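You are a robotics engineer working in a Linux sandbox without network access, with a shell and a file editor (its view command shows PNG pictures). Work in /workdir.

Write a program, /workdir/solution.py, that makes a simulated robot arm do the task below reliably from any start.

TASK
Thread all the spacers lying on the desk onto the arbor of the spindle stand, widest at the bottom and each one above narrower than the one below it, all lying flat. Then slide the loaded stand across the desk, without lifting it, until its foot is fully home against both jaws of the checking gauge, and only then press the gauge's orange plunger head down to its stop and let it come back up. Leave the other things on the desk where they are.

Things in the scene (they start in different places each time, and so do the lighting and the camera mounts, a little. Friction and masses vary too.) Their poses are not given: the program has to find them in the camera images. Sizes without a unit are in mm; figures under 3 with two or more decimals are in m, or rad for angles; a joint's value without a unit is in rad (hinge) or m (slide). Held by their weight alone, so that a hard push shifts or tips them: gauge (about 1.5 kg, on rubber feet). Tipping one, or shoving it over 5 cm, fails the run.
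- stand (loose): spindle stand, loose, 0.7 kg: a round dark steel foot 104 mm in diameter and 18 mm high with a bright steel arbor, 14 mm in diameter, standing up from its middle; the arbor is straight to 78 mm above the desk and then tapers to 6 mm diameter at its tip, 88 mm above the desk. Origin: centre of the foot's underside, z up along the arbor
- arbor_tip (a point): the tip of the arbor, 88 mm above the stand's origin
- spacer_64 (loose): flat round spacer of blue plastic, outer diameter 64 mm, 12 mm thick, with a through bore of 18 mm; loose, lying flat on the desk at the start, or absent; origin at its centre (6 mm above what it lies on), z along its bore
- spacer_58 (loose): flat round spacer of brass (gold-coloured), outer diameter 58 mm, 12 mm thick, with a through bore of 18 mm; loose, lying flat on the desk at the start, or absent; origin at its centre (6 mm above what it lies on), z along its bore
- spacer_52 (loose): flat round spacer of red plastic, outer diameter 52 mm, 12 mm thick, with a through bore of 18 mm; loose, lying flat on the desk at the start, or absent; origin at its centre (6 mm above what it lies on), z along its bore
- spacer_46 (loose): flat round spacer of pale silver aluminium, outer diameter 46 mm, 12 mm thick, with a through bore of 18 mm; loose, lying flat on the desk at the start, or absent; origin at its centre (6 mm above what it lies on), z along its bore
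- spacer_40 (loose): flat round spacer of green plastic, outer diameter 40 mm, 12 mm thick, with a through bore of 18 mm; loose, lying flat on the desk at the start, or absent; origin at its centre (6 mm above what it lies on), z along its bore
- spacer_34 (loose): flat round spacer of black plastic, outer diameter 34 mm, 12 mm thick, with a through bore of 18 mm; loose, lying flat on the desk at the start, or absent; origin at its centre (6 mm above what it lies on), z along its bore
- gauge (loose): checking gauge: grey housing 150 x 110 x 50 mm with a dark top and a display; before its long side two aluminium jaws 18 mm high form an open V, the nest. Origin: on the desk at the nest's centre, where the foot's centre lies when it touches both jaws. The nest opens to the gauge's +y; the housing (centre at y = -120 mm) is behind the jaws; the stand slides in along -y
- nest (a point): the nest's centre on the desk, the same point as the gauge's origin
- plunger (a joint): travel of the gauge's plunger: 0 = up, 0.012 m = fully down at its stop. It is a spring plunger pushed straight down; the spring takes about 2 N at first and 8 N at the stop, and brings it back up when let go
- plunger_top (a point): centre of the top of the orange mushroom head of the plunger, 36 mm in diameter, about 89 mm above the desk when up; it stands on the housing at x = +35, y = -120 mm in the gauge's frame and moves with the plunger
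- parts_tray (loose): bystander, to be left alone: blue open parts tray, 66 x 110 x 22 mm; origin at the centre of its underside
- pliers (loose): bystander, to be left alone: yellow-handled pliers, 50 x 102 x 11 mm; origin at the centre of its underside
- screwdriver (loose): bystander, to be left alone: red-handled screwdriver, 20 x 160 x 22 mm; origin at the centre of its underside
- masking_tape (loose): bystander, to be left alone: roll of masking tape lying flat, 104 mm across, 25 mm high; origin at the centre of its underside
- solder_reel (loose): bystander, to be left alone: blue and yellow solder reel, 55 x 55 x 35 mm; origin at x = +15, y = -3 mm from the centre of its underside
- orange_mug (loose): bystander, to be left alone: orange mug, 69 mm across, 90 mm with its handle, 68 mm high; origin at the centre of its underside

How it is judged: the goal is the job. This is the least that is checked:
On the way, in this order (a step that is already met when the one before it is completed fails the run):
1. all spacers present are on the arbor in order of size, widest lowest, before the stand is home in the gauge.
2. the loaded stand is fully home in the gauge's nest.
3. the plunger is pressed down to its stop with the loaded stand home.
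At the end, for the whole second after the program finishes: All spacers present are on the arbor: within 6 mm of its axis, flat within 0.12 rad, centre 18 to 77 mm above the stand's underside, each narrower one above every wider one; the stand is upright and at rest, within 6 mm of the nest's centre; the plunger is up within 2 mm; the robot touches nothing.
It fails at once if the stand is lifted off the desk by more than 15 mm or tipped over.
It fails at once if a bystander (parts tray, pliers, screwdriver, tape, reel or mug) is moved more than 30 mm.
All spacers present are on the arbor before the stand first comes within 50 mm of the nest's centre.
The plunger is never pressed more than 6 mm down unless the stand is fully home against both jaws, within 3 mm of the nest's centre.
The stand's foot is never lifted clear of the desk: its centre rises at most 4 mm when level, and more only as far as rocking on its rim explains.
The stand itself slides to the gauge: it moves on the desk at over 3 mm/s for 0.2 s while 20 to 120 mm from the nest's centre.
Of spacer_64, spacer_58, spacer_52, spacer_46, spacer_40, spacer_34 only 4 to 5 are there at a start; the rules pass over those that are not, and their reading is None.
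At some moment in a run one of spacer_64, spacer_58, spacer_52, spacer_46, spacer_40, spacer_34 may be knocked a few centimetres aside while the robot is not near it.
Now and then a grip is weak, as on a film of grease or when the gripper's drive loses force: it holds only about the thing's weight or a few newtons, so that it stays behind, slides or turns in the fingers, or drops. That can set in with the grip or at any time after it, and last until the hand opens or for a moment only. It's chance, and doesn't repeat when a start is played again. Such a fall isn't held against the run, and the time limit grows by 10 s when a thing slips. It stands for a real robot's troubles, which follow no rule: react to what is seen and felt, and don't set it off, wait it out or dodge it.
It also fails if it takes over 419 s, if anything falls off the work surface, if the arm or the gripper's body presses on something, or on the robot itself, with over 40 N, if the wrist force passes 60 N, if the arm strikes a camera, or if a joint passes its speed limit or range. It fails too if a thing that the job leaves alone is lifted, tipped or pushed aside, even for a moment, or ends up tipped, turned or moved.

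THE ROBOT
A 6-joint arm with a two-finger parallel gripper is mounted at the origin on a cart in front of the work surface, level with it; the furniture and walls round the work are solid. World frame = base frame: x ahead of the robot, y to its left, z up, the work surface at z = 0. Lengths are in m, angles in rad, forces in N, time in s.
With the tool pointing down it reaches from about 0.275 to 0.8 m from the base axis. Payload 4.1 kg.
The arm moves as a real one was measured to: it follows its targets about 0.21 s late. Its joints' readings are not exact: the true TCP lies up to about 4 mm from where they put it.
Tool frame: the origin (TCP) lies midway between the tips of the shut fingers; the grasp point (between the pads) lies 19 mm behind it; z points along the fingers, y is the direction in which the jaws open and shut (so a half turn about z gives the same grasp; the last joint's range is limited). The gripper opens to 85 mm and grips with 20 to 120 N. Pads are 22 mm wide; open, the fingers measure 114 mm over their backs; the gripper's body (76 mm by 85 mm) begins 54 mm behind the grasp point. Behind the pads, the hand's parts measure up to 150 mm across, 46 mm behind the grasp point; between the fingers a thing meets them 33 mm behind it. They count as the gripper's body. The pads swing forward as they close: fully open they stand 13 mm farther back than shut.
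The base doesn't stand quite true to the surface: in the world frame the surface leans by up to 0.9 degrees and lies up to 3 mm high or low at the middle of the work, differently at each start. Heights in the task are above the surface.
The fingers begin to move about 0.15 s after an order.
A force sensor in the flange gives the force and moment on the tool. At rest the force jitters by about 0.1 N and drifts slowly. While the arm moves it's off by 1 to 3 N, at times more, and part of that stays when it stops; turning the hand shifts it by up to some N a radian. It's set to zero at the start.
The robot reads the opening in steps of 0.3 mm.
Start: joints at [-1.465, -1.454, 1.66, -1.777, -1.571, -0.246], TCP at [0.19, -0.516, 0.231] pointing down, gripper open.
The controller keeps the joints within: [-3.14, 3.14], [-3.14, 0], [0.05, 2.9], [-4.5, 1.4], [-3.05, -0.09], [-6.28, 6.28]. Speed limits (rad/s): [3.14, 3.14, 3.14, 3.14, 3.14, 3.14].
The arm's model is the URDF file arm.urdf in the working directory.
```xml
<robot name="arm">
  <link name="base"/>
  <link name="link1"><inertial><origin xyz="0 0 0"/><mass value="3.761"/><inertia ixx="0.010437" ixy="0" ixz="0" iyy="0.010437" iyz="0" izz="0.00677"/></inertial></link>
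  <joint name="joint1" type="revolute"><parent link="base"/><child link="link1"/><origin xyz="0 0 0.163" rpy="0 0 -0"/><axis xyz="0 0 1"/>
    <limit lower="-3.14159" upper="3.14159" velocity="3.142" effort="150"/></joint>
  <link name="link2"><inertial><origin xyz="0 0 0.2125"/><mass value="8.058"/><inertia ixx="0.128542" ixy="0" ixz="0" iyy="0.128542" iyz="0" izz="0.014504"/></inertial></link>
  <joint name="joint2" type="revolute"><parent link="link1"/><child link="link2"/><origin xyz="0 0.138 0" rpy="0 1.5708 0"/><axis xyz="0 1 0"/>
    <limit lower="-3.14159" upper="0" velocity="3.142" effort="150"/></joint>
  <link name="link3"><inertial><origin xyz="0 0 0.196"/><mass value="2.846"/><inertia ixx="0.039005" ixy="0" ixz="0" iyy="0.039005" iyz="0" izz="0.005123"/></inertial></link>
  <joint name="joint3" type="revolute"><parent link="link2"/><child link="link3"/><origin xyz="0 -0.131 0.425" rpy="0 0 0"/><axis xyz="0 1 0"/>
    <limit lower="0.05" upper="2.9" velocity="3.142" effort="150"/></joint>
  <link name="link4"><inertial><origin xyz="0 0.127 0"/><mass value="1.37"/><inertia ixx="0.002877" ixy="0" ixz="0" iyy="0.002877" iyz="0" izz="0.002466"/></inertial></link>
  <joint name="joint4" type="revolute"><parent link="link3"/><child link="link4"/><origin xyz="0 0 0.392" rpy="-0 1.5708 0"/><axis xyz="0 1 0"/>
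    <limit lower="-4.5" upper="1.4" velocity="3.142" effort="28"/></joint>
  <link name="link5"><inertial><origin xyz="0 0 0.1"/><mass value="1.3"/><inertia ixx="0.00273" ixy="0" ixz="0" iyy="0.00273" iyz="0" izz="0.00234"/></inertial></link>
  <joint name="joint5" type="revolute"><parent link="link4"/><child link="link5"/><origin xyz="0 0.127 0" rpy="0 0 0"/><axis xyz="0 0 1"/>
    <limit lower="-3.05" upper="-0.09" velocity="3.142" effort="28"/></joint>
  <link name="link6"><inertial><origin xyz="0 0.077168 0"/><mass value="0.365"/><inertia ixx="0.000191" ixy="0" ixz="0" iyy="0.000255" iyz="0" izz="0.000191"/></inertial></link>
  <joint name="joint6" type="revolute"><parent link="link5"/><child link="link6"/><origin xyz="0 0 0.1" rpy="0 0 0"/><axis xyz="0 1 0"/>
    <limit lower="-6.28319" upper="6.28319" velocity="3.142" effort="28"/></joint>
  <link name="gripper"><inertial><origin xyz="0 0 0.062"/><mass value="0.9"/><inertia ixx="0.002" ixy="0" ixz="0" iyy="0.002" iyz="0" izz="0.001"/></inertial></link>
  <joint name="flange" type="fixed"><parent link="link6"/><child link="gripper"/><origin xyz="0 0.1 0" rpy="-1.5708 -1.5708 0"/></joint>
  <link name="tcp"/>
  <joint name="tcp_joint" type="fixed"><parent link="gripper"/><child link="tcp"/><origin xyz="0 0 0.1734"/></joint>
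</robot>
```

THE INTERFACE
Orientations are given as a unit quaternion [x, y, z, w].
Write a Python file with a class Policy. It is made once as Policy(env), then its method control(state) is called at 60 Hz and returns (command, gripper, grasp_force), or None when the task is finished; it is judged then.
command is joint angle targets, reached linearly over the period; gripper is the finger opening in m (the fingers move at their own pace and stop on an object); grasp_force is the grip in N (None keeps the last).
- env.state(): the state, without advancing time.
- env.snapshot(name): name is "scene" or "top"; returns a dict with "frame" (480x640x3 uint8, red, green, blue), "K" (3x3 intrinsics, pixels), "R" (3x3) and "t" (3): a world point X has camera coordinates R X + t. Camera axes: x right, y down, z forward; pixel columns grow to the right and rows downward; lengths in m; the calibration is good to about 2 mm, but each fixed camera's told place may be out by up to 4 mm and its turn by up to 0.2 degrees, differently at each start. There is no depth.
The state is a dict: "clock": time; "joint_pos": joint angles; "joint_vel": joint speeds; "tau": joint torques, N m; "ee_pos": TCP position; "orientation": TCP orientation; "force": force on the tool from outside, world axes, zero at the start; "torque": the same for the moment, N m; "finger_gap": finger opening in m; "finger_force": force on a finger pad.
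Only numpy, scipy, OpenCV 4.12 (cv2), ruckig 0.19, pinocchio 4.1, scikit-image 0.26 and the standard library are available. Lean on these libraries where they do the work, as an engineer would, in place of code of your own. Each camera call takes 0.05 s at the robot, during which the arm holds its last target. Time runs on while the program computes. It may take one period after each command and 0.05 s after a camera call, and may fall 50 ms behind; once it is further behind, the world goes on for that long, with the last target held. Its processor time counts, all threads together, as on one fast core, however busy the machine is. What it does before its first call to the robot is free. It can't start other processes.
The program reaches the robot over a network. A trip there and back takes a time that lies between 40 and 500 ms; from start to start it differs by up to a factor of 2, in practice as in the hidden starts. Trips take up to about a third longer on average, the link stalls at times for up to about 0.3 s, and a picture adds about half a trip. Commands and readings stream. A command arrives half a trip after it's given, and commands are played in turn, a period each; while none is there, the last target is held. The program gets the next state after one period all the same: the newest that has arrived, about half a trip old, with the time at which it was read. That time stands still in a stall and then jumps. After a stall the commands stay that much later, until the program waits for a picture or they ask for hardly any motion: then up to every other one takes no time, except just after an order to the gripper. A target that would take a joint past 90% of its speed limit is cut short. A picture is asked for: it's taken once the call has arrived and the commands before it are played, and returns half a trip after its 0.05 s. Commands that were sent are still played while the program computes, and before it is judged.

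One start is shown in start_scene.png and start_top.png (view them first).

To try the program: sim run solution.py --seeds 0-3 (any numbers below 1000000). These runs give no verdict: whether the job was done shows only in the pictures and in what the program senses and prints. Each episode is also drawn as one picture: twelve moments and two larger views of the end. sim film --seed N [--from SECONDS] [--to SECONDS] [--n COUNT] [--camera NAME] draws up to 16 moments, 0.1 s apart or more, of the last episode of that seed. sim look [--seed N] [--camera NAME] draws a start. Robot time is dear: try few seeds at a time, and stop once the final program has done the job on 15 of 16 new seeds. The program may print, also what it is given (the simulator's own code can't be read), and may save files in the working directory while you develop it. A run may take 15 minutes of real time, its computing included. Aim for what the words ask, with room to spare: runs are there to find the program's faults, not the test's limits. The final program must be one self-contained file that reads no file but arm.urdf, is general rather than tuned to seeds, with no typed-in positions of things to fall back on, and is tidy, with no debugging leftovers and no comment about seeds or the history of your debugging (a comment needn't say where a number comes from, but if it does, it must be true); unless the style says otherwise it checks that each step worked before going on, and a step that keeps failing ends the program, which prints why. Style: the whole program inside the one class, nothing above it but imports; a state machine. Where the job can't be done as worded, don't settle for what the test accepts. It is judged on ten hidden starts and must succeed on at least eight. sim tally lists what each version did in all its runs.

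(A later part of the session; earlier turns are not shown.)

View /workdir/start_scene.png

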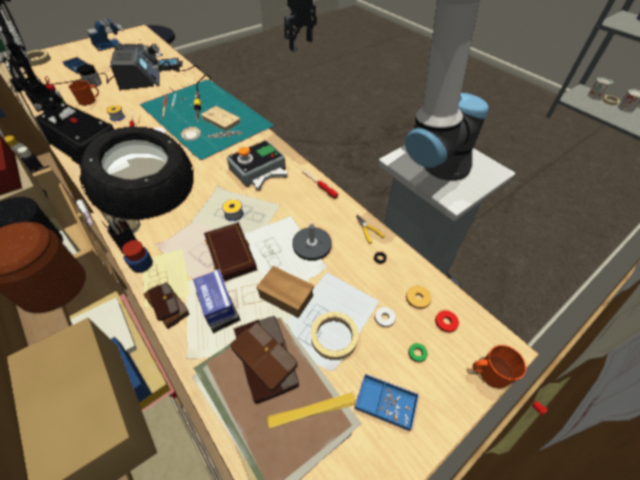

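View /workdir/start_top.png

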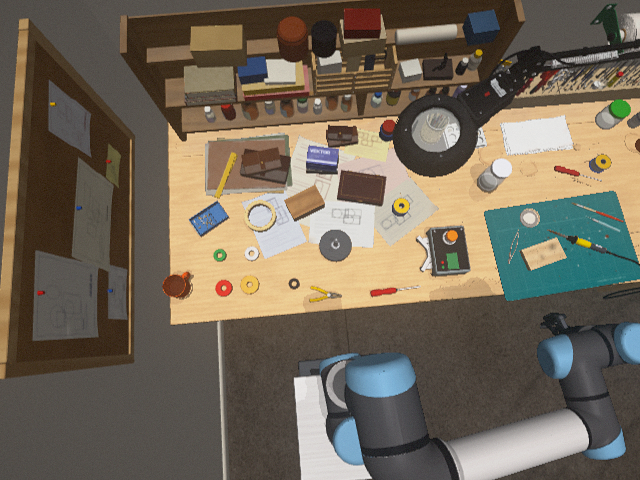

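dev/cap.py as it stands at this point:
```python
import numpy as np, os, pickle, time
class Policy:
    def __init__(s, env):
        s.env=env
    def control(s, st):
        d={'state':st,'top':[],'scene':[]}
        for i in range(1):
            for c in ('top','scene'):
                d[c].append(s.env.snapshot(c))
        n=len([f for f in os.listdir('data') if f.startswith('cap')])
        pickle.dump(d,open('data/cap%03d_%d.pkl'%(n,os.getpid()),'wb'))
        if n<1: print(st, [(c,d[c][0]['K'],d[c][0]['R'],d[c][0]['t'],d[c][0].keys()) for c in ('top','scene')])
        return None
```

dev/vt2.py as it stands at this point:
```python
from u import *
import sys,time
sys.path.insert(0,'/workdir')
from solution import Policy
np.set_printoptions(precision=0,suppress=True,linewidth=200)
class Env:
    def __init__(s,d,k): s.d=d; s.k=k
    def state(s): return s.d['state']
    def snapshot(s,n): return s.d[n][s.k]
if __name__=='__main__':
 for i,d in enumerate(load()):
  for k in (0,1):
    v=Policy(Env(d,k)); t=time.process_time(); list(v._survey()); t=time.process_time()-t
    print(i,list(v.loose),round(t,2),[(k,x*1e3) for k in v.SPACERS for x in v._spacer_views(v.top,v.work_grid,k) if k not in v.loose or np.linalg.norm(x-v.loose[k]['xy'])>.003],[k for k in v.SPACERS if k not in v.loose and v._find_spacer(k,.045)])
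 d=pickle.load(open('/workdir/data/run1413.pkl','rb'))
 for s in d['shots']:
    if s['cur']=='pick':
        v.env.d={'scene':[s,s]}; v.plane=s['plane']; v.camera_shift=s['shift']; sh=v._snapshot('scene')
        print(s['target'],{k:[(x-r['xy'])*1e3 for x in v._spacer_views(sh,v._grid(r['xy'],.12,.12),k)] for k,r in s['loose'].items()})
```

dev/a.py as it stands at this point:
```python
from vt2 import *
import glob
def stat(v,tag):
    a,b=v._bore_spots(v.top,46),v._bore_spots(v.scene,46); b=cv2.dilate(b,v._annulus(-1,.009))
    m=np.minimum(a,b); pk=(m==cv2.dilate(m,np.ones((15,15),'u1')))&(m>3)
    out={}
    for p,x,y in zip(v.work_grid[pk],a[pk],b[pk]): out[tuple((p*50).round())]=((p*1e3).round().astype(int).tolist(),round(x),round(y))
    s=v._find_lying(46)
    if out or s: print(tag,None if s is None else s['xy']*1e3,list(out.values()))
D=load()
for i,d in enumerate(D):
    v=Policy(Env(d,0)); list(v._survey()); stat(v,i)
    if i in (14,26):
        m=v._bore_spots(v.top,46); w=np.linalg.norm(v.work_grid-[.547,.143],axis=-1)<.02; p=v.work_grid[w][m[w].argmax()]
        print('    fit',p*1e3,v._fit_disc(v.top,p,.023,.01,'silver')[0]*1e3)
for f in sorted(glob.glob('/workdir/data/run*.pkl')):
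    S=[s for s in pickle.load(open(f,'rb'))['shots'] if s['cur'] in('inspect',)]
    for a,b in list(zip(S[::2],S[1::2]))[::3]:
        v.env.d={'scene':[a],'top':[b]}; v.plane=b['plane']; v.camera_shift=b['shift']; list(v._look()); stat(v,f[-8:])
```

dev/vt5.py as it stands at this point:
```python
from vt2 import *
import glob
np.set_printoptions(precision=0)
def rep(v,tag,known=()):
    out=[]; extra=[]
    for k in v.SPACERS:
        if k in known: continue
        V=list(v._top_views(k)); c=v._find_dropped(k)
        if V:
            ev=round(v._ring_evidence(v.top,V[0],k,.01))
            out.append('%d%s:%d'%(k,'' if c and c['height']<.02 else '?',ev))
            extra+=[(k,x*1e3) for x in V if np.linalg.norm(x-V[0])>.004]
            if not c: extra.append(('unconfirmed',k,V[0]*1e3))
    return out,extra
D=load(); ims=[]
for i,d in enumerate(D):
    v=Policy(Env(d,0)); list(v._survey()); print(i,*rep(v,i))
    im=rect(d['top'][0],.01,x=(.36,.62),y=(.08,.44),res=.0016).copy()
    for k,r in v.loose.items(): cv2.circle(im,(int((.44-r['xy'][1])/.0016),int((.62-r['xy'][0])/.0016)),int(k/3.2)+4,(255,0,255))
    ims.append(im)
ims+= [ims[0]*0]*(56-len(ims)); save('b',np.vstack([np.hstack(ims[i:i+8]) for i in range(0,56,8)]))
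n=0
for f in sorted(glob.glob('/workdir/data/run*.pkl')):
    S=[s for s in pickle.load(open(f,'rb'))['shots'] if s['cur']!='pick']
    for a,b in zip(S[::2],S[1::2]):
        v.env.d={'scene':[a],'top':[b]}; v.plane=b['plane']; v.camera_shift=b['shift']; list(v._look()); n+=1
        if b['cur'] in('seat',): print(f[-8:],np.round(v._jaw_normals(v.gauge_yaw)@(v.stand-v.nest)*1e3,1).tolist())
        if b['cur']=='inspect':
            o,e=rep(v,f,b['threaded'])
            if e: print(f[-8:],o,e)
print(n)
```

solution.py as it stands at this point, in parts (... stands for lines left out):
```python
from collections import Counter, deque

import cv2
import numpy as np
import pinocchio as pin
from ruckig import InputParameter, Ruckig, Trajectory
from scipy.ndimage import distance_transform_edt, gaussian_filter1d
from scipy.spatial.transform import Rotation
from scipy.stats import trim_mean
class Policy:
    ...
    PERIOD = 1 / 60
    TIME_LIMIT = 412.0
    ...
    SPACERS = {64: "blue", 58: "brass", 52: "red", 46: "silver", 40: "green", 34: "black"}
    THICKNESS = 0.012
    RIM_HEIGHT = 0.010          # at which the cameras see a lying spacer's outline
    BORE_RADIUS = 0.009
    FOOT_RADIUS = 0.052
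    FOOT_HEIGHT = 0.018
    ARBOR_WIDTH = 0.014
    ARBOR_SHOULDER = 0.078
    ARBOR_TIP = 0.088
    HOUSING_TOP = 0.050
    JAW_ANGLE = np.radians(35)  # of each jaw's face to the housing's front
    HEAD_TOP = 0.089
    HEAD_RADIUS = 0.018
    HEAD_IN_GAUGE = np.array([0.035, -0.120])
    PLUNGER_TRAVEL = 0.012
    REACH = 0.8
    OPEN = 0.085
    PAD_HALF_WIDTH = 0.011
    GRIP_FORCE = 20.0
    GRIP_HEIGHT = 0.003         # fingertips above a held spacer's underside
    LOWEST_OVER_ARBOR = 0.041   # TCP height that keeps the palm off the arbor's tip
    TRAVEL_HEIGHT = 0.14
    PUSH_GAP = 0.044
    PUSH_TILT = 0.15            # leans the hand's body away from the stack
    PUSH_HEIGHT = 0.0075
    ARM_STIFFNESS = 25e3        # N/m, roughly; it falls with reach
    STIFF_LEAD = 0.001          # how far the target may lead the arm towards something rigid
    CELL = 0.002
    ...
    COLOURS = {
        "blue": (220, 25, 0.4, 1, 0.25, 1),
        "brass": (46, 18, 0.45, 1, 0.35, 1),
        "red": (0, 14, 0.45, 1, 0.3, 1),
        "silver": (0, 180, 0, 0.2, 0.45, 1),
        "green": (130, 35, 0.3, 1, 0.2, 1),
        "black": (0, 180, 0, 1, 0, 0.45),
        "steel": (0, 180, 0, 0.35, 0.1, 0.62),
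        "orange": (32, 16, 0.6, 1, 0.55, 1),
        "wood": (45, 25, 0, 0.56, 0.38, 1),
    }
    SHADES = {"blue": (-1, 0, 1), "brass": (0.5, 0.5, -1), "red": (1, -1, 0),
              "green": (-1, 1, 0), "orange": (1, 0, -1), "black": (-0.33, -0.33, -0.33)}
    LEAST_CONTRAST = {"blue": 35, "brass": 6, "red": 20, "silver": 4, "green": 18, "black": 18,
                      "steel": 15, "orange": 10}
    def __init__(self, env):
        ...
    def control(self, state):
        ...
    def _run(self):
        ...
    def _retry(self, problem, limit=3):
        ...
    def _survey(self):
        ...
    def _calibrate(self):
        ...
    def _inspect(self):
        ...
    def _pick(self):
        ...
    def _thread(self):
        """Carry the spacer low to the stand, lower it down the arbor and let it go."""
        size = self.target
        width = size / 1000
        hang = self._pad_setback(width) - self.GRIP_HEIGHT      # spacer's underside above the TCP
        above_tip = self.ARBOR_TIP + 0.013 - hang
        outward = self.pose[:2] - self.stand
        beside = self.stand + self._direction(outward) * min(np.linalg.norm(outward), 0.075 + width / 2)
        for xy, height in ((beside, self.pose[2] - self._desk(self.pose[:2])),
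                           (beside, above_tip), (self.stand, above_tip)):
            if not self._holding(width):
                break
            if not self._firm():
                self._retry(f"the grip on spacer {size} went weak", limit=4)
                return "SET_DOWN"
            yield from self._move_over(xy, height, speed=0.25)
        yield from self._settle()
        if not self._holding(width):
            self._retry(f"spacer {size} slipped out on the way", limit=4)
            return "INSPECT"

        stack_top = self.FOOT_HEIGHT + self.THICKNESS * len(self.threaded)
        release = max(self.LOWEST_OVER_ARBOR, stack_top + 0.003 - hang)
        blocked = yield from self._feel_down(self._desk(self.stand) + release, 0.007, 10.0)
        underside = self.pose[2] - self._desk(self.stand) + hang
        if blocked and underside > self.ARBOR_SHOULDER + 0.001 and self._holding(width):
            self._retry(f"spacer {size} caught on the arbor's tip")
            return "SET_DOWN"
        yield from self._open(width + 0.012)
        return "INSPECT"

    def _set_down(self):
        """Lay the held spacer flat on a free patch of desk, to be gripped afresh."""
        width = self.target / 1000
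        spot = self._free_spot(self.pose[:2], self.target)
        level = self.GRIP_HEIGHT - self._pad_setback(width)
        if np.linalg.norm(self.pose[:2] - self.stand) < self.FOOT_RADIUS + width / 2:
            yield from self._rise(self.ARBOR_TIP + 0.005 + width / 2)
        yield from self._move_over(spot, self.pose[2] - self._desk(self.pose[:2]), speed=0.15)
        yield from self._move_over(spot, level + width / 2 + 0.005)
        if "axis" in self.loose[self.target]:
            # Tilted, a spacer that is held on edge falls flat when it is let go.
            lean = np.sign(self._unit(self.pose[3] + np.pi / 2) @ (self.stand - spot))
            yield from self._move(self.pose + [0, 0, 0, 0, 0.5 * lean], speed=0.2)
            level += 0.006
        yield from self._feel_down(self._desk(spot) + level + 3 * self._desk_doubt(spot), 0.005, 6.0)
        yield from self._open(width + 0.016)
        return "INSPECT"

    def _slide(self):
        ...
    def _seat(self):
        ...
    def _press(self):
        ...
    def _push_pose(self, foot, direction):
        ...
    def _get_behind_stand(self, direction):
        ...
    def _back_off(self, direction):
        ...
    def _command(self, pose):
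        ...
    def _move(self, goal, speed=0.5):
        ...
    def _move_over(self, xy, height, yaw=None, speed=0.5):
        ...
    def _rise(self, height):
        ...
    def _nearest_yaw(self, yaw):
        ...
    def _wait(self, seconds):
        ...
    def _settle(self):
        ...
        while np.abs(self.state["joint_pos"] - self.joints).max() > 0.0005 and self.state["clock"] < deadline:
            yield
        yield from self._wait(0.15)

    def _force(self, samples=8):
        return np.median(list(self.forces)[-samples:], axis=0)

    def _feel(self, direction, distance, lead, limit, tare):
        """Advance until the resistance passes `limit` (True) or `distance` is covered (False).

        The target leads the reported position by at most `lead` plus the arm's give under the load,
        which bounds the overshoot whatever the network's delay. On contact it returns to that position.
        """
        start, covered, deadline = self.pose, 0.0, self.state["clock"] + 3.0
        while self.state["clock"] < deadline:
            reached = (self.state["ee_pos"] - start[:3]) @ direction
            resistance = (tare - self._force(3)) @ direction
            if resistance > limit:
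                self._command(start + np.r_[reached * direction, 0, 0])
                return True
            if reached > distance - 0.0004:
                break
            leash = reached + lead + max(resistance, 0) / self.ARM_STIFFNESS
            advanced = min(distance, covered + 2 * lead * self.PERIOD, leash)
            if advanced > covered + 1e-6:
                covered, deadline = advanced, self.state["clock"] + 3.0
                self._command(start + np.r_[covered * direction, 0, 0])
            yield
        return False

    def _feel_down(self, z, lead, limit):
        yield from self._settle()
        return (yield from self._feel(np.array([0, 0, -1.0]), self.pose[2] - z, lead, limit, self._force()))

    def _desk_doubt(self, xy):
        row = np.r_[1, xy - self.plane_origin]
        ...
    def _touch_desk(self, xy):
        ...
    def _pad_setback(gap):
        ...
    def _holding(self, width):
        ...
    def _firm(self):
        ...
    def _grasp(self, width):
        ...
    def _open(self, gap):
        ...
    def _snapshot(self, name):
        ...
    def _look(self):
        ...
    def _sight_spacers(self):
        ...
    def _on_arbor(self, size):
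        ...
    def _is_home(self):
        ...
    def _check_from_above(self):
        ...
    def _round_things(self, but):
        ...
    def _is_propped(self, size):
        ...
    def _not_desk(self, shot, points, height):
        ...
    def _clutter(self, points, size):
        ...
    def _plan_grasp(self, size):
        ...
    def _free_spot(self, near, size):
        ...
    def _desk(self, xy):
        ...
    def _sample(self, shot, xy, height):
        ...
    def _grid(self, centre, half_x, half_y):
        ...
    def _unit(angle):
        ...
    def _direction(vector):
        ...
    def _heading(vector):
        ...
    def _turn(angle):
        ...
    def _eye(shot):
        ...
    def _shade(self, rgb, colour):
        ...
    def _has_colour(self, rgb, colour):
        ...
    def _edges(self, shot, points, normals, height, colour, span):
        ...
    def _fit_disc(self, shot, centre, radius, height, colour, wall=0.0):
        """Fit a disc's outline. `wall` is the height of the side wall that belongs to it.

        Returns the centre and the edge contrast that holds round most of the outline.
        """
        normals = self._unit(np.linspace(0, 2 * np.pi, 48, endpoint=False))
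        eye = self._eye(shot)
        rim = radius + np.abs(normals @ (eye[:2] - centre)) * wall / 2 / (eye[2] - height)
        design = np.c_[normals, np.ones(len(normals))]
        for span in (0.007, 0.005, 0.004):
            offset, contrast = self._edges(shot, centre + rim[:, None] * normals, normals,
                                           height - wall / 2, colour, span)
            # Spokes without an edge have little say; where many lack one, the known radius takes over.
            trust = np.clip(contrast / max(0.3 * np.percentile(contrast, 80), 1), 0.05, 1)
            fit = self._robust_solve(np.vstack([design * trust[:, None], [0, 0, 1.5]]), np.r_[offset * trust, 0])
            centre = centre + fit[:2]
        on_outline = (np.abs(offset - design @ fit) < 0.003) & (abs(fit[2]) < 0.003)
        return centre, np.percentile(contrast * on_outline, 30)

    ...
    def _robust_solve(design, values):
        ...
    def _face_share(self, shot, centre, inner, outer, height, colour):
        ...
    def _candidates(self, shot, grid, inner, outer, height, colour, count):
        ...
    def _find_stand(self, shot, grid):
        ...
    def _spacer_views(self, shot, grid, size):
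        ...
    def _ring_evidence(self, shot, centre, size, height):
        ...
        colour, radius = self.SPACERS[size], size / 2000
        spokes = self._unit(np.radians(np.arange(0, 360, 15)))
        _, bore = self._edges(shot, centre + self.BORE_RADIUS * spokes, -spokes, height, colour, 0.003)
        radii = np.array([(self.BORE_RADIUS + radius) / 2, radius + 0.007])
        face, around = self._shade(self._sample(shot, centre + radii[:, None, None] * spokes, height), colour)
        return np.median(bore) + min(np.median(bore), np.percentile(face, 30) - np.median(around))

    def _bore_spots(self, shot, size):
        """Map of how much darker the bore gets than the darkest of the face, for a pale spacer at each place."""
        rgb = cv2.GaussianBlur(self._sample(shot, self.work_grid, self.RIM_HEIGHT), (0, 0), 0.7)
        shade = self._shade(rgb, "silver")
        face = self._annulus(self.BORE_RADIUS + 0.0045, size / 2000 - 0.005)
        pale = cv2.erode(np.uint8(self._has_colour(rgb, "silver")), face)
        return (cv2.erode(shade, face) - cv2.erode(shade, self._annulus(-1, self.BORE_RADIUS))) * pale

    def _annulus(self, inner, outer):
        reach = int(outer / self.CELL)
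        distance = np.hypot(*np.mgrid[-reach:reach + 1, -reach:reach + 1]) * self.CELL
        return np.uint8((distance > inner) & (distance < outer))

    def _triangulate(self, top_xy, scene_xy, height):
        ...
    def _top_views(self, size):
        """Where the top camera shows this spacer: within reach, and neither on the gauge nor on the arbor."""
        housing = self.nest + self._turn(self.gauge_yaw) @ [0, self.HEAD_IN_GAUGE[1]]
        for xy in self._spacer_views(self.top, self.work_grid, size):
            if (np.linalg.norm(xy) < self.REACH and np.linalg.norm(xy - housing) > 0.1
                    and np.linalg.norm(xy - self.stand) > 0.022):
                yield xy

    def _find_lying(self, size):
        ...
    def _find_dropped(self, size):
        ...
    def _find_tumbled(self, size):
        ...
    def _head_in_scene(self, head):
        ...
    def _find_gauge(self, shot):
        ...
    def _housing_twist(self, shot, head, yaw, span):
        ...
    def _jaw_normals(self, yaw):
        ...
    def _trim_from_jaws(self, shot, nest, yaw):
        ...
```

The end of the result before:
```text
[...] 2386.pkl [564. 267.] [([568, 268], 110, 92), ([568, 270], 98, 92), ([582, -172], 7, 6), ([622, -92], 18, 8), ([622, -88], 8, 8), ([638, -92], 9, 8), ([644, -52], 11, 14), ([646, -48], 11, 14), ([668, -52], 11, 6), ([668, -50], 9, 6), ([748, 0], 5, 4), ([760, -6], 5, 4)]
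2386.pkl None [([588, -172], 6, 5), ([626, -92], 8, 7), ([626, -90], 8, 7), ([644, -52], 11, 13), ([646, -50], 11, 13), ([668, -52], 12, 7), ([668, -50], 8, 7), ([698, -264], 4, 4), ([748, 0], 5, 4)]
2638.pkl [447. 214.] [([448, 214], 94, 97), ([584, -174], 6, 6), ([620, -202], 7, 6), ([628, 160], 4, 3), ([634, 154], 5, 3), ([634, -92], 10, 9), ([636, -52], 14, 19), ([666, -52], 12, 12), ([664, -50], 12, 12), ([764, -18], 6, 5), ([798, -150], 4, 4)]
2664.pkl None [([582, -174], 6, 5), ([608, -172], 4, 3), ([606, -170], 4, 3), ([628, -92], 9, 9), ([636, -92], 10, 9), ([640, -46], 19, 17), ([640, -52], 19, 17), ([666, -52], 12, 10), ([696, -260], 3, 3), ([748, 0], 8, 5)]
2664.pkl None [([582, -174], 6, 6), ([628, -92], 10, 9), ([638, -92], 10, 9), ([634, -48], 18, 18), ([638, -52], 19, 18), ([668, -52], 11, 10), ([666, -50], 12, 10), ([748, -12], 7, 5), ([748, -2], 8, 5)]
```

```bash
cd /workdir; python3 - <<'E'
exec(open('dev/ed.py').read())
between('    def _bore_spots(','    def _annulus','''    def _views_by_bore(self, size):
        """Centre of a silver spacer found by its bore alone: on paper its outline can all but vanish.

        The sign is a spot darker than all of the pale face round it, in the same place for both cameras.
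        """
        face = self._annulus(self.BORE_RADIUS + 0.0045, size / 2000 - 0.005)
        bore = self._annulus(-1, self.BORE_RADIUS)
        depths = []
        for shot in (self.top, self.scene):
            rgb = cv2.GaussianBlur(self._sample(shot, self.work_grid, self.RIM_HEIGHT), (0, 0), 0.7)
            shade = self._shade(rgb, "silver")
            pale = cv2.erode(np.uint8(self._has_colour(rgb, "silver")), face)
            depths.append((cv2.erode(shade, face) - cv2.erode(shade, bore)) * pale)
        depth = np.minimum(depths[0], cv2.dilate(depths[1], bore))
        if depth.max() > 28:
            place = self.work_grid[np.unravel_index((depth + 0.1 * depths[0]).argmax(), depth.shape)]
            yield self._fit_disc(self.top, place, size / 2000, self.RIM_HEIGHT, "silver")[0]

''')
rep('''        for xy in self._spacer_views(self.top, self.work_grid, size):
''','''        by_bore = self._views_by_bore(size) if self.SPACERS[size] == "silver" else ()
        for xy in chain(self._spacer_views(self.top, self.work_grid, size), by_bore):
''')
rep('from collections import Counter, deque\n','from collections import Counter, deque\nfrom itertools import chain\n')
done()
E
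sim run dev/cap.py --seeds 400-431 | tail -1
cat > dev/vt6.py <<'E'
from vt2 import *
D=load(); ims=[]
for i,d in enumerate(D):
    v=Policy(Env(d,0)); list(v._survey())
    ex=[(k,x) for k in v.SPACERS for x in v._top_views(k) if k not in v.loose or np.linalg.norm(x-v.loose[k]['xy'])>.004]
    if ex or v.attempts: print(i,ex,v.attempts)
    print(len(v.loose),end=' ')
    if i<52 and i not in (14,26,19): continue
    im=rect(d['top'][0],.01,x=(.36,.62),y=(.08,.44),res=.0014).copy()
    for k,r in v.loose.items(): cv2.circle(im,(int((.44-r['xy'][1])/.0014),int((.62-r['xy'][0])/.0014)),int(k/2.8)+4,(255,0,255))
    ims.append(im)
save('b',np.vstack([np.hstack(ims[i:i+7]) for i in range(0,35,7)]))
E
python3 dev/vt6.py
```

View /workdir/pics/b.png

```text
32 run
5 5 4 5 5 4 5 5 4 4 4 4 5 4 5 5 4 5 5 5 5 4 5 5 5 4 5 5 4 4 5 5 4 4 5 4 4 5 4 4 4 4 4 4 5 4 4 5 4 5 5 5 5 4 4 5 4 4 4 5 5 5 5 4 4 4 5 4 0 s: the scene camera does not show the stand; trying again.
68 [(58, array([0., 0.])), (58, array([0., 0.])), (52, array([0., 0.])), (52, array([0., 0.])), (40, array([1., 0.])), (40, array([1., 0.])), (34, array([0., 0.]))] Counter({'the scene camera does not show the stand': 1})
0 4 4 5 5 4 4 5 4 4 4 5 5 5 5 4
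```

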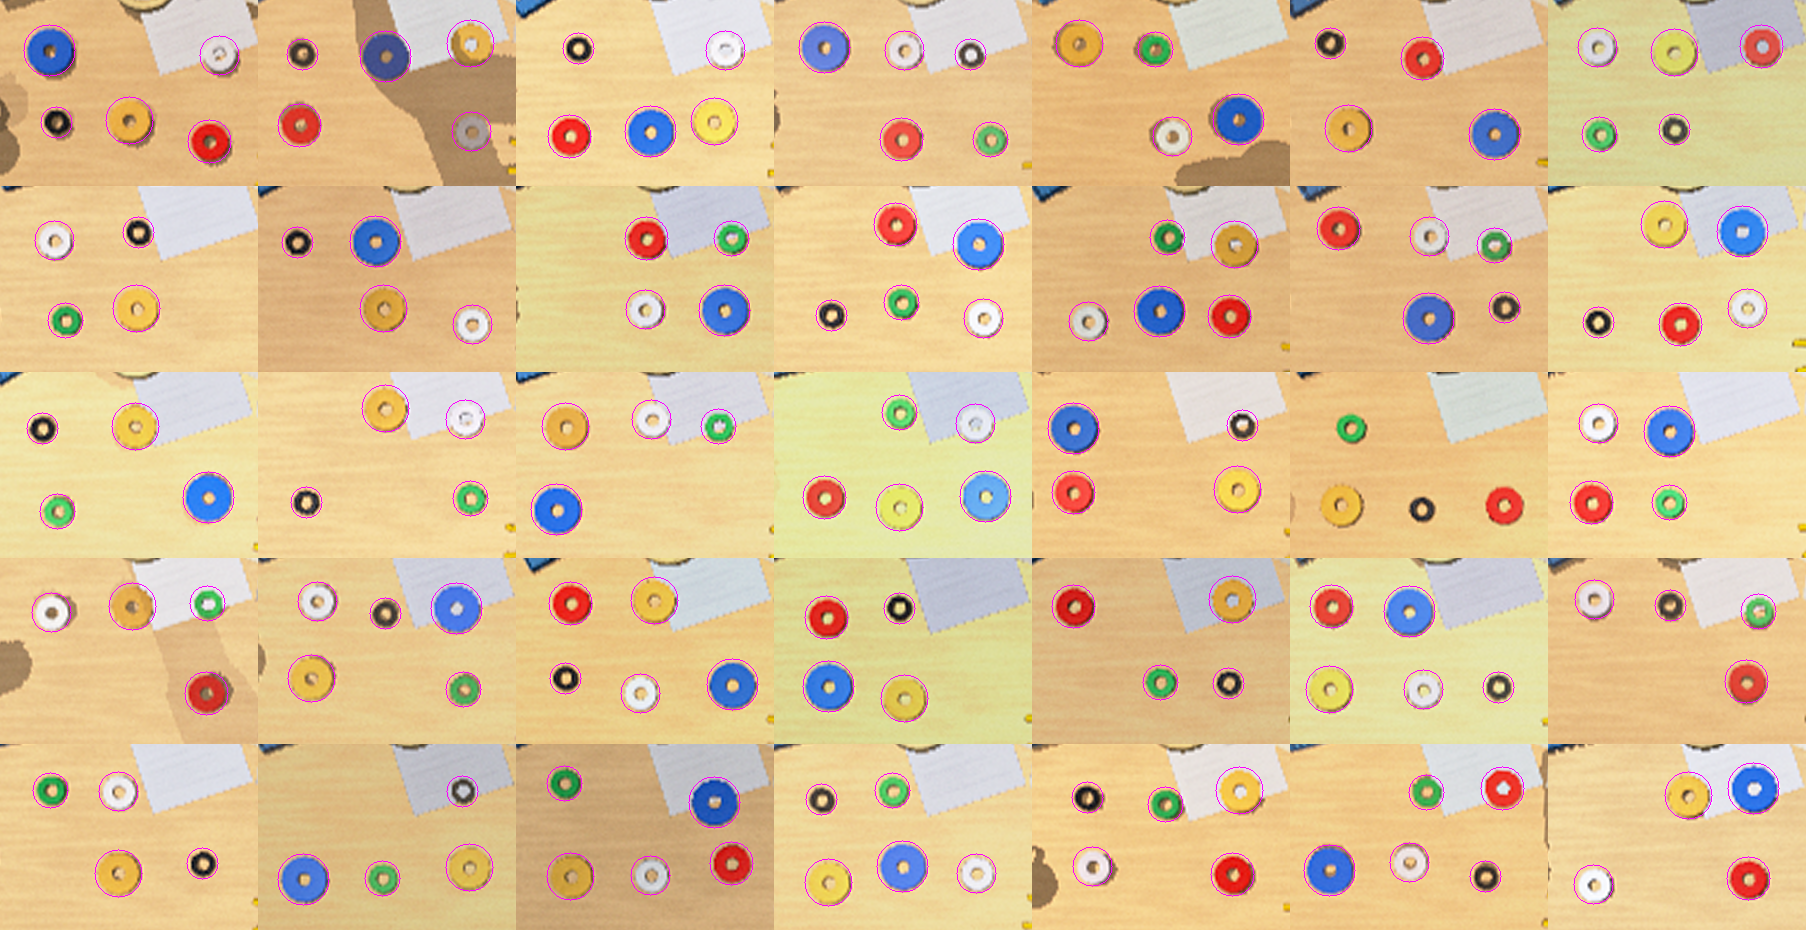

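```bash
cd /workdir; cat > dev/a.py <<'E'
from vt2 import *
np.set_printoptions(precision=1)
D=load(); v=Policy(Env(D[68],0)); list(v._look())
C=v._candidates(v.scene,v._grid(v.stand,.09,.09),.038,.052,.018,'steel',8); print(v.stand,C*1e3,[v._fit_disc(v.scene,c,.052,.018,'steel',.012) for c in C])
n=v._unit(np.linspace(0,6.28,24)); print(*[a*k for a,k in zip(v._edges(v.scene,v.stand+.052*n,n,.012,'steel',.015),(1e3,1))])
save('a',np.hstack([rect(D[68][c][0],.012,x=(v.stand[0]-.1,v.stand[0]+.1),y=(v.stand[1]-.1,v.stand[1]+.1),res=.0005) for c in ('top','scene')]))
o=[]
for d in D:
    v=Policy(Env(d,0)); list(v._look()); r=[]
    for s in (v.top,v.scene):
        C=v._candidates(s,v._grid(v.stand,.09,.09),.038,.052,.018,'steel',8)
        x,q=v._fit_disc(s,C[0],.052,.018,'steel',.012); e=v._eye(s); rim=.052+np.abs(n@(e[:2]-x))*.006/(e[2]-.018)
        off,_=v._edges(s,x+rim[:,None]*n,n,.012,'steel',.005); r+=[np.median(off)*1e3,np.percentile(np.abs(off-np.median(off)),70)*1e3,q,np.linalg.norm(C[0]-x)*1e3]
    o.append(r)
print(np.percentile(o,[0,5,50,95,100],axis=0))
E
python3 dev/a.py
```

View /workdir/pics/a.png

```text
[ 0.5 -0. ] [[509.8 -10.3]] [(array([ 0.5, -0. ]), np.float32(0.0))]
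[ 5.5  7.5 10.   6.5  5.5  3.   1.  -0.5 -3.5 -4.5 -4.  -3.5 -3.  -2.5 -2.  15.  -1.5 -1.5 -1.  -1.  -1.   0.   2.5  5.5] [72.1 73.3 66.6 64.8 72.7 74.3 79.5 90.9 84.4 80.8 73.7 71.6 68.8 66.1 62.6 24.7 61.5 65.6 66.1 67.4 70.3 65.2 69.1 73.1]
[[ -1.5   0.2  60.8   0.   -3.    0.2   0.    5.8]
 [ -1.3   0.5  65.1   0.4  -2.    0.5  52.5   6.4]
 [ -0.8   0.5  92.    2.   -1.5   0.5  64.3   7.3]
 [ -0.5   1.  107.7   2.9  -1.    1.   73.9   8.6]
 [ -0.    1.  118.2   2.9   0.2   1.5  79.4   9.5]]
```

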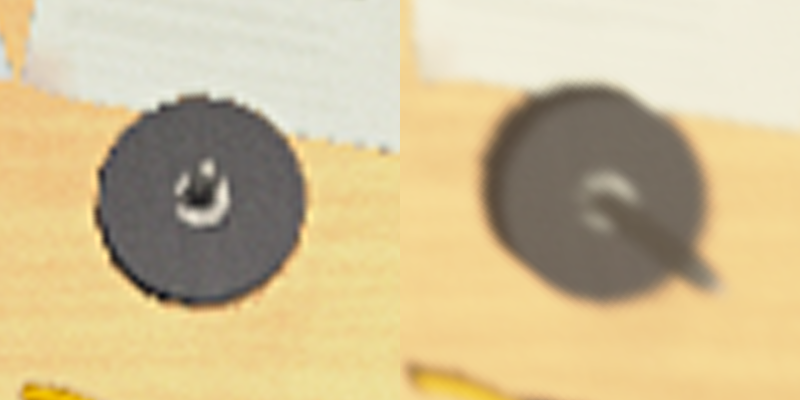

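```bash
cd /workdir; python3 - <<'E'
exec(open('dev/ed.py').read())
rep('(abs(fit[2]) < 0.003)','(abs(fit[2]) < max(0.003, 0.1 * radius))')
done()
E
python3 dev/vt6.py; echo; python3 dev/vt5.py 2>/dev/null | grep pkl | sed 's/array//g'; awk 'length>118' solution.py; sim run solution.py --seeds 500-507 | grep -v drawn
```

```text
5 5 4 5 5 4 5 5 4 4 4 4 5 4 5 5 4 5 5 5 5 4 5 5 5 4 5 5 4 4 5 5 4 4 5 4 4 5 4 4 4 4 4 4 5 4 4 5 4 5 5 5 5 4 4 5 4 4 4 5 5 5 5 4 4 4 5 4 4 4 4 5 5 4 4 5 4 4 4 5 5 5 5 4 
1653.pkl [0.6, -0.1]
1737.pkl [-0.8, -0.5]
1738.pkl [-0.1, -0.1]
1740.pkl [-1.0, -0.5]
2028.pkl [-0.7, -0.8]
2029.pkl [-0.5, -0.3]
2297.pkl [-0.9, -0.6]
2297.pkl [-0.9, -0.6]
2386.pkl [-0.2, -0.6]
2664.pkl [-0.4, 0.2]
2664.pkl [-0.2, 0.3]
2664.pkl [-0.5, 0.3]
2664.pkl [-0.5, 0.4]
2664.pkl [-0.3, 0.3]
2664.pkl [-0.5, 0.2]
seed 500: ran (226.02 s, 2.23 s of it while the program computed)
  peaks (forces smoothed over 0.04 s; joint_speed as a share of its limit): {'wrist_N': 24.35, 'joint_speed': 0.61}
  printed:
    96 s: the fingers got no firm hold of spacer 46; trying again.
    Done at 224 s: threaded [64, 52, 46, 40, 34], stand home, plunger pressed.
seed 501: ran (222.23 s, 2.15 s of it while the program computed)
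  peaks (forces smoothed over 0.04 s; joint_speed as a share of its limit): {'wrist_N': 20.32, 'joint_speed': 0.58}
  printed:
    Done at 221 s: threaded [64, 58, 46, 40, 34], stand home, plunger pressed.
seed 502: ran (199.07 s, 2.55 s of it while the program computed)
  peaks (forces smoothed over 0.04 s; joint_speed as a share of its limit): {'wrist_N': 21.12, 'joint_speed': 0.61}
  printed:
    Done at 197 s: threaded [58, 46, 40, 34], stand home, plunger pressed.
seed 503: ran (247.85 s, 2.06 s of it while the program computed)
  peaks (forces smoothed over 0.04 s; joint_speed as a share of its limit): {'wrist_N': 19.72, 'joint_speed': 0.6}
  printed:
    Done at 246 s: threaded [64, 58, 46, 40, 34], stand home, plunger pressed.
seed 504: ran (212.52 s, 2.33 s of it while the program computed)
  peaks (forces smoothed over 0.04 s; joint_speed as a share of its limit): {'wrist_N': 45.77, 'joint_speed': 0.61}
  printed:
    115 s: the grip on spacer 40 went weak; trying again.
    Done at 211 s: threaded [64, 58, 52, 40, 34], stand home, plunger pressed.
seed 505: ran (190.48 s, 2.06 s of it while the program computed)
  peaks (forces smoothed over 0.04 s; joint_speed as a share of its limit): {'wrist_N': 17.89, 'joint_speed': 0.61}
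  printed:
    Done at 189 s: threaded [64, 58, 52, 40, 34], stand home, plunger pressed.
seed 506: ran (205.64 s, 2.14 s of it while the program computed)
  peaks (forces smoothed over 0.04 s; joint_speed as a share of its limit): {'wrist_N': 19.83, 'joint_speed': 0.61}
  printed:
    Done at 204 s: threaded [64, 52, 46, 40, 34], stand home, plunger pressed.
seed 507: ran (228.03 s, 2.8 s of it while the program computed)
  peaks (forces smoothed over 0.04 s; joint_speed as a share of its limit): {'wrist_N': 23.12, 'joint_speed': 0.61}
  printed:
    84 s: the grip on spacer 46 went weak; trying again.
    Done at 226 s: threaded [58, 46, 40, 34], stand home, plunger pressed.
8 run
```

```bash
cd /workdir; sim film --seed 504 --from 113.5 --to 122 --n 12
```

```text
picture: /workdir/pics/part_1_504.png
```

View /workdir/pics/part_1_504.png

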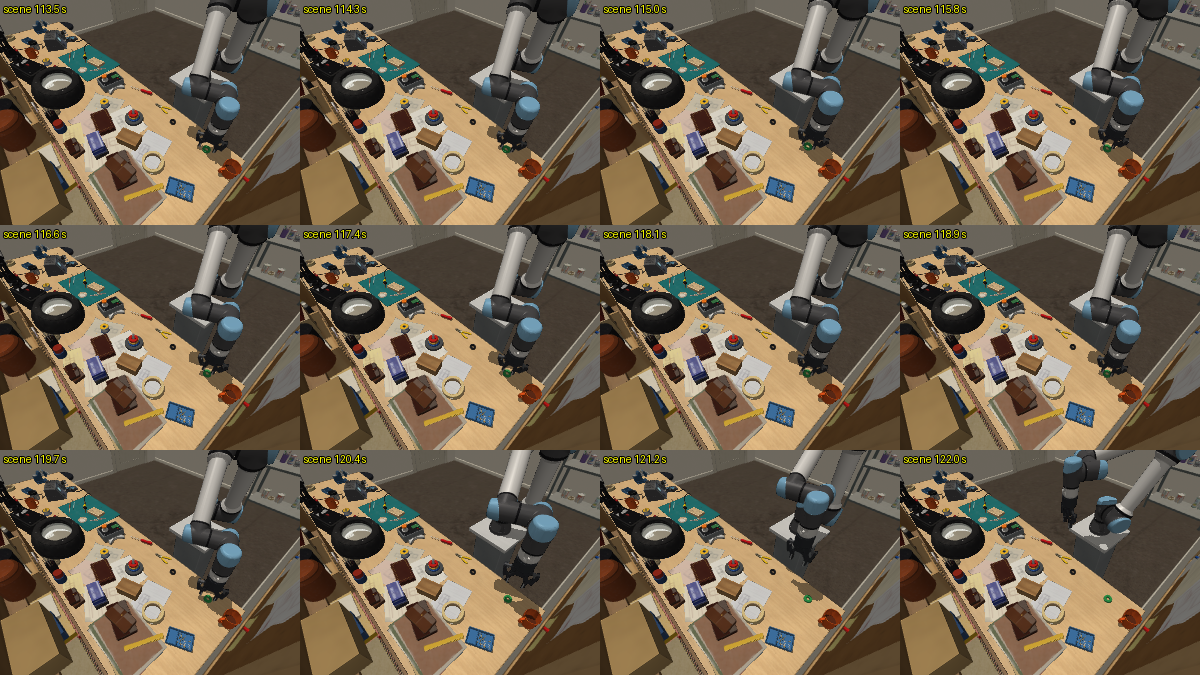

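```bash
cd /workdir; python3 - <<'E'
exec(open('dev/ed.py').read())
rep('def _feel(self, direction, distance, lead, limit, tare):','def _feel(self, direction, distance, lead, limit, tare, held=None):')
rep('''On contact it returns to that position.
''','''On contact it returns to that position.
        If a thing of width `held` drops out of the fingers, it stops (False) before they land on it.
''')
rep('''            if resistance > limit:
                self._command(start + np.r_[reached * direction, 0, 0])
                return True
''','''            if resistance > limit or (held and not self._holding(held)):
                self._command(start + np.r_[reached * direction, 0, 0])
                return resistance > limit
''')
rep('def _feel_down(self, z, lead, limit):','def _feel_down(self, z, lead, limit, held=None):')
rep('''        return (yield from self._feel(np.array([0, 0, -1.0]), self.pose[2] - z, lead, limit, self._force()))''','''        down = np.array([0, 0, -1.0])
        return (yield from self._feel(down, self.pose[2] - z, lead, limit, self._force(), held))''')
rep('release, 0.007, 10.0)','release, 0.006, 10.0, held=width)')
rep('''        yield from self._feel_down(self._desk(spot) + level + 3 * self._desk_doubt(spot), 0.005, 6.0)''','''        yield from self._feel_down(self._desk(spot) + level + 3 * self._desk_doubt(spot), 0.003, 6.0, held=width)''')
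done()
E
cat > dev/drop.txt <<'E'
    TIME_LIMIT=135
    def hook_init(s): s.done=set(); s.td=-9; s.n=0
    def _thread(s):
        s.n+=1
        if s.n==1: return 'SET_DOWN'
        return (yield from Base._thread(s))
    def hook(s,out):
        h=s.pose[2]-s._desk(s.pose[:2])
        key=(s.cur,s.target)
        if key not in s.done and ((s.cur=='set_down' and h<.011) or (s.cur=='thread' and np.linalg.norm(s.pose[:2]-s.stand)<.002 and h<.018+.012*len(s.threaded)+.012 and len(s.threaded)>=2)):
            print('DROP',key); s.done.add(key); s.td=s.state['clock']
        if s.state['clock']<s.td+.25: return out[0],s.target/1000+.002,out[2]
        return out
E
cat solution.py dev/wrap.txt dev/drop.txt > dev/t.py; sim run dev/t.py --seeds 504 | cut -c1-110
```

```text
seed 504: stopped at 135.17 s: the force at the wrist passed 60 N (135.17 s, 1.91 s of it while the program co
  peaks (forces smoothed over 0.04 s; joint_speed as a share of its limit): {'wrist_N': 60.69, 'joint_speed': 
  printed:
      0.8 calibrate>INSPECT Fxy 8 Fz 16 stand [577.8 -22.6] nest [ 515.2 -249.4] -5.4 shift {'top': [-1.0, -2.
     22.8 inspect>PICK Fxy 0 Fz 0 stand [576.8 -24.9] nest [ 514.2 -251.8] -5.4 {64: [565, 367, 10], 58: [542,
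     23.8 pick>THREAD Fxy 7 Fz 14 64 plane [4.  0.8 4.4] ff 22.1 gap 62.8
     40.1 thread>SET_DOWN Fxy 0 Fz 0 
    DROP ('set_down', 64)
     40.1 set_down>INSPECT Fxy 2 Fz 7 
     46.4 inspect>PICK Fxy 4 Fz 3 stand [576.6 -24.9] nest [ 514.4 -252.1] -5.4 {64: [574, 406, 10], 58: [541,
    62 s: the fingers got no firm hold of spacer 64; trying again.
     51.5 pick>INSPECT Fxy 4 Fz 12 64 plane [4.  0.8 4.4] ff 0.0 gap 82.1
     62.3 inspect>PICK Fxy 5 Fz 3 stand [576.7 -24.9] nest [ 514.4 -252.1] -5.6 {64: [574, 405, 10], 58: [541,
     67.6 pick>THREAD Fxy 5 Fz 11 64 plane [4.  0.8 4.4] ff 17.2 gap 61.9
     77.8 thread>INSPECT Fxy 4 Fz 3 
     88.2 inspect>PICK Fxy 4 Fz 3 stand [576.6 -24.8] nest [ 514.4 -252.1] -5.5 {58: [541, 158, 10], 52: [540,
     92.5 pick>THREAD Fxy 5 Fz 14 58 plane [4.  0.8 4.4] ff 21.5 gap 57.4
    102.4 thread>INSPECT Fxy 4 Fz 2 
    111.7 inspect>PICK Fxy 4 Fz 3 stand [576.6 -24.9] nest [ 514.5 -252.1] -5.5 {52: [540, 265, 10], 40: [431,
    116.3 pick>THREAD Fxy 5 Fz 11 52 plane [4.  0.8 4.4] ff 20.9 gap 50.1
    DROP ('thread', 52)
    Stopped, job not done: out of time
    saved 3764
seed 504 drawn, picture: /workdir/pics/film_122_504.png
1 run
```

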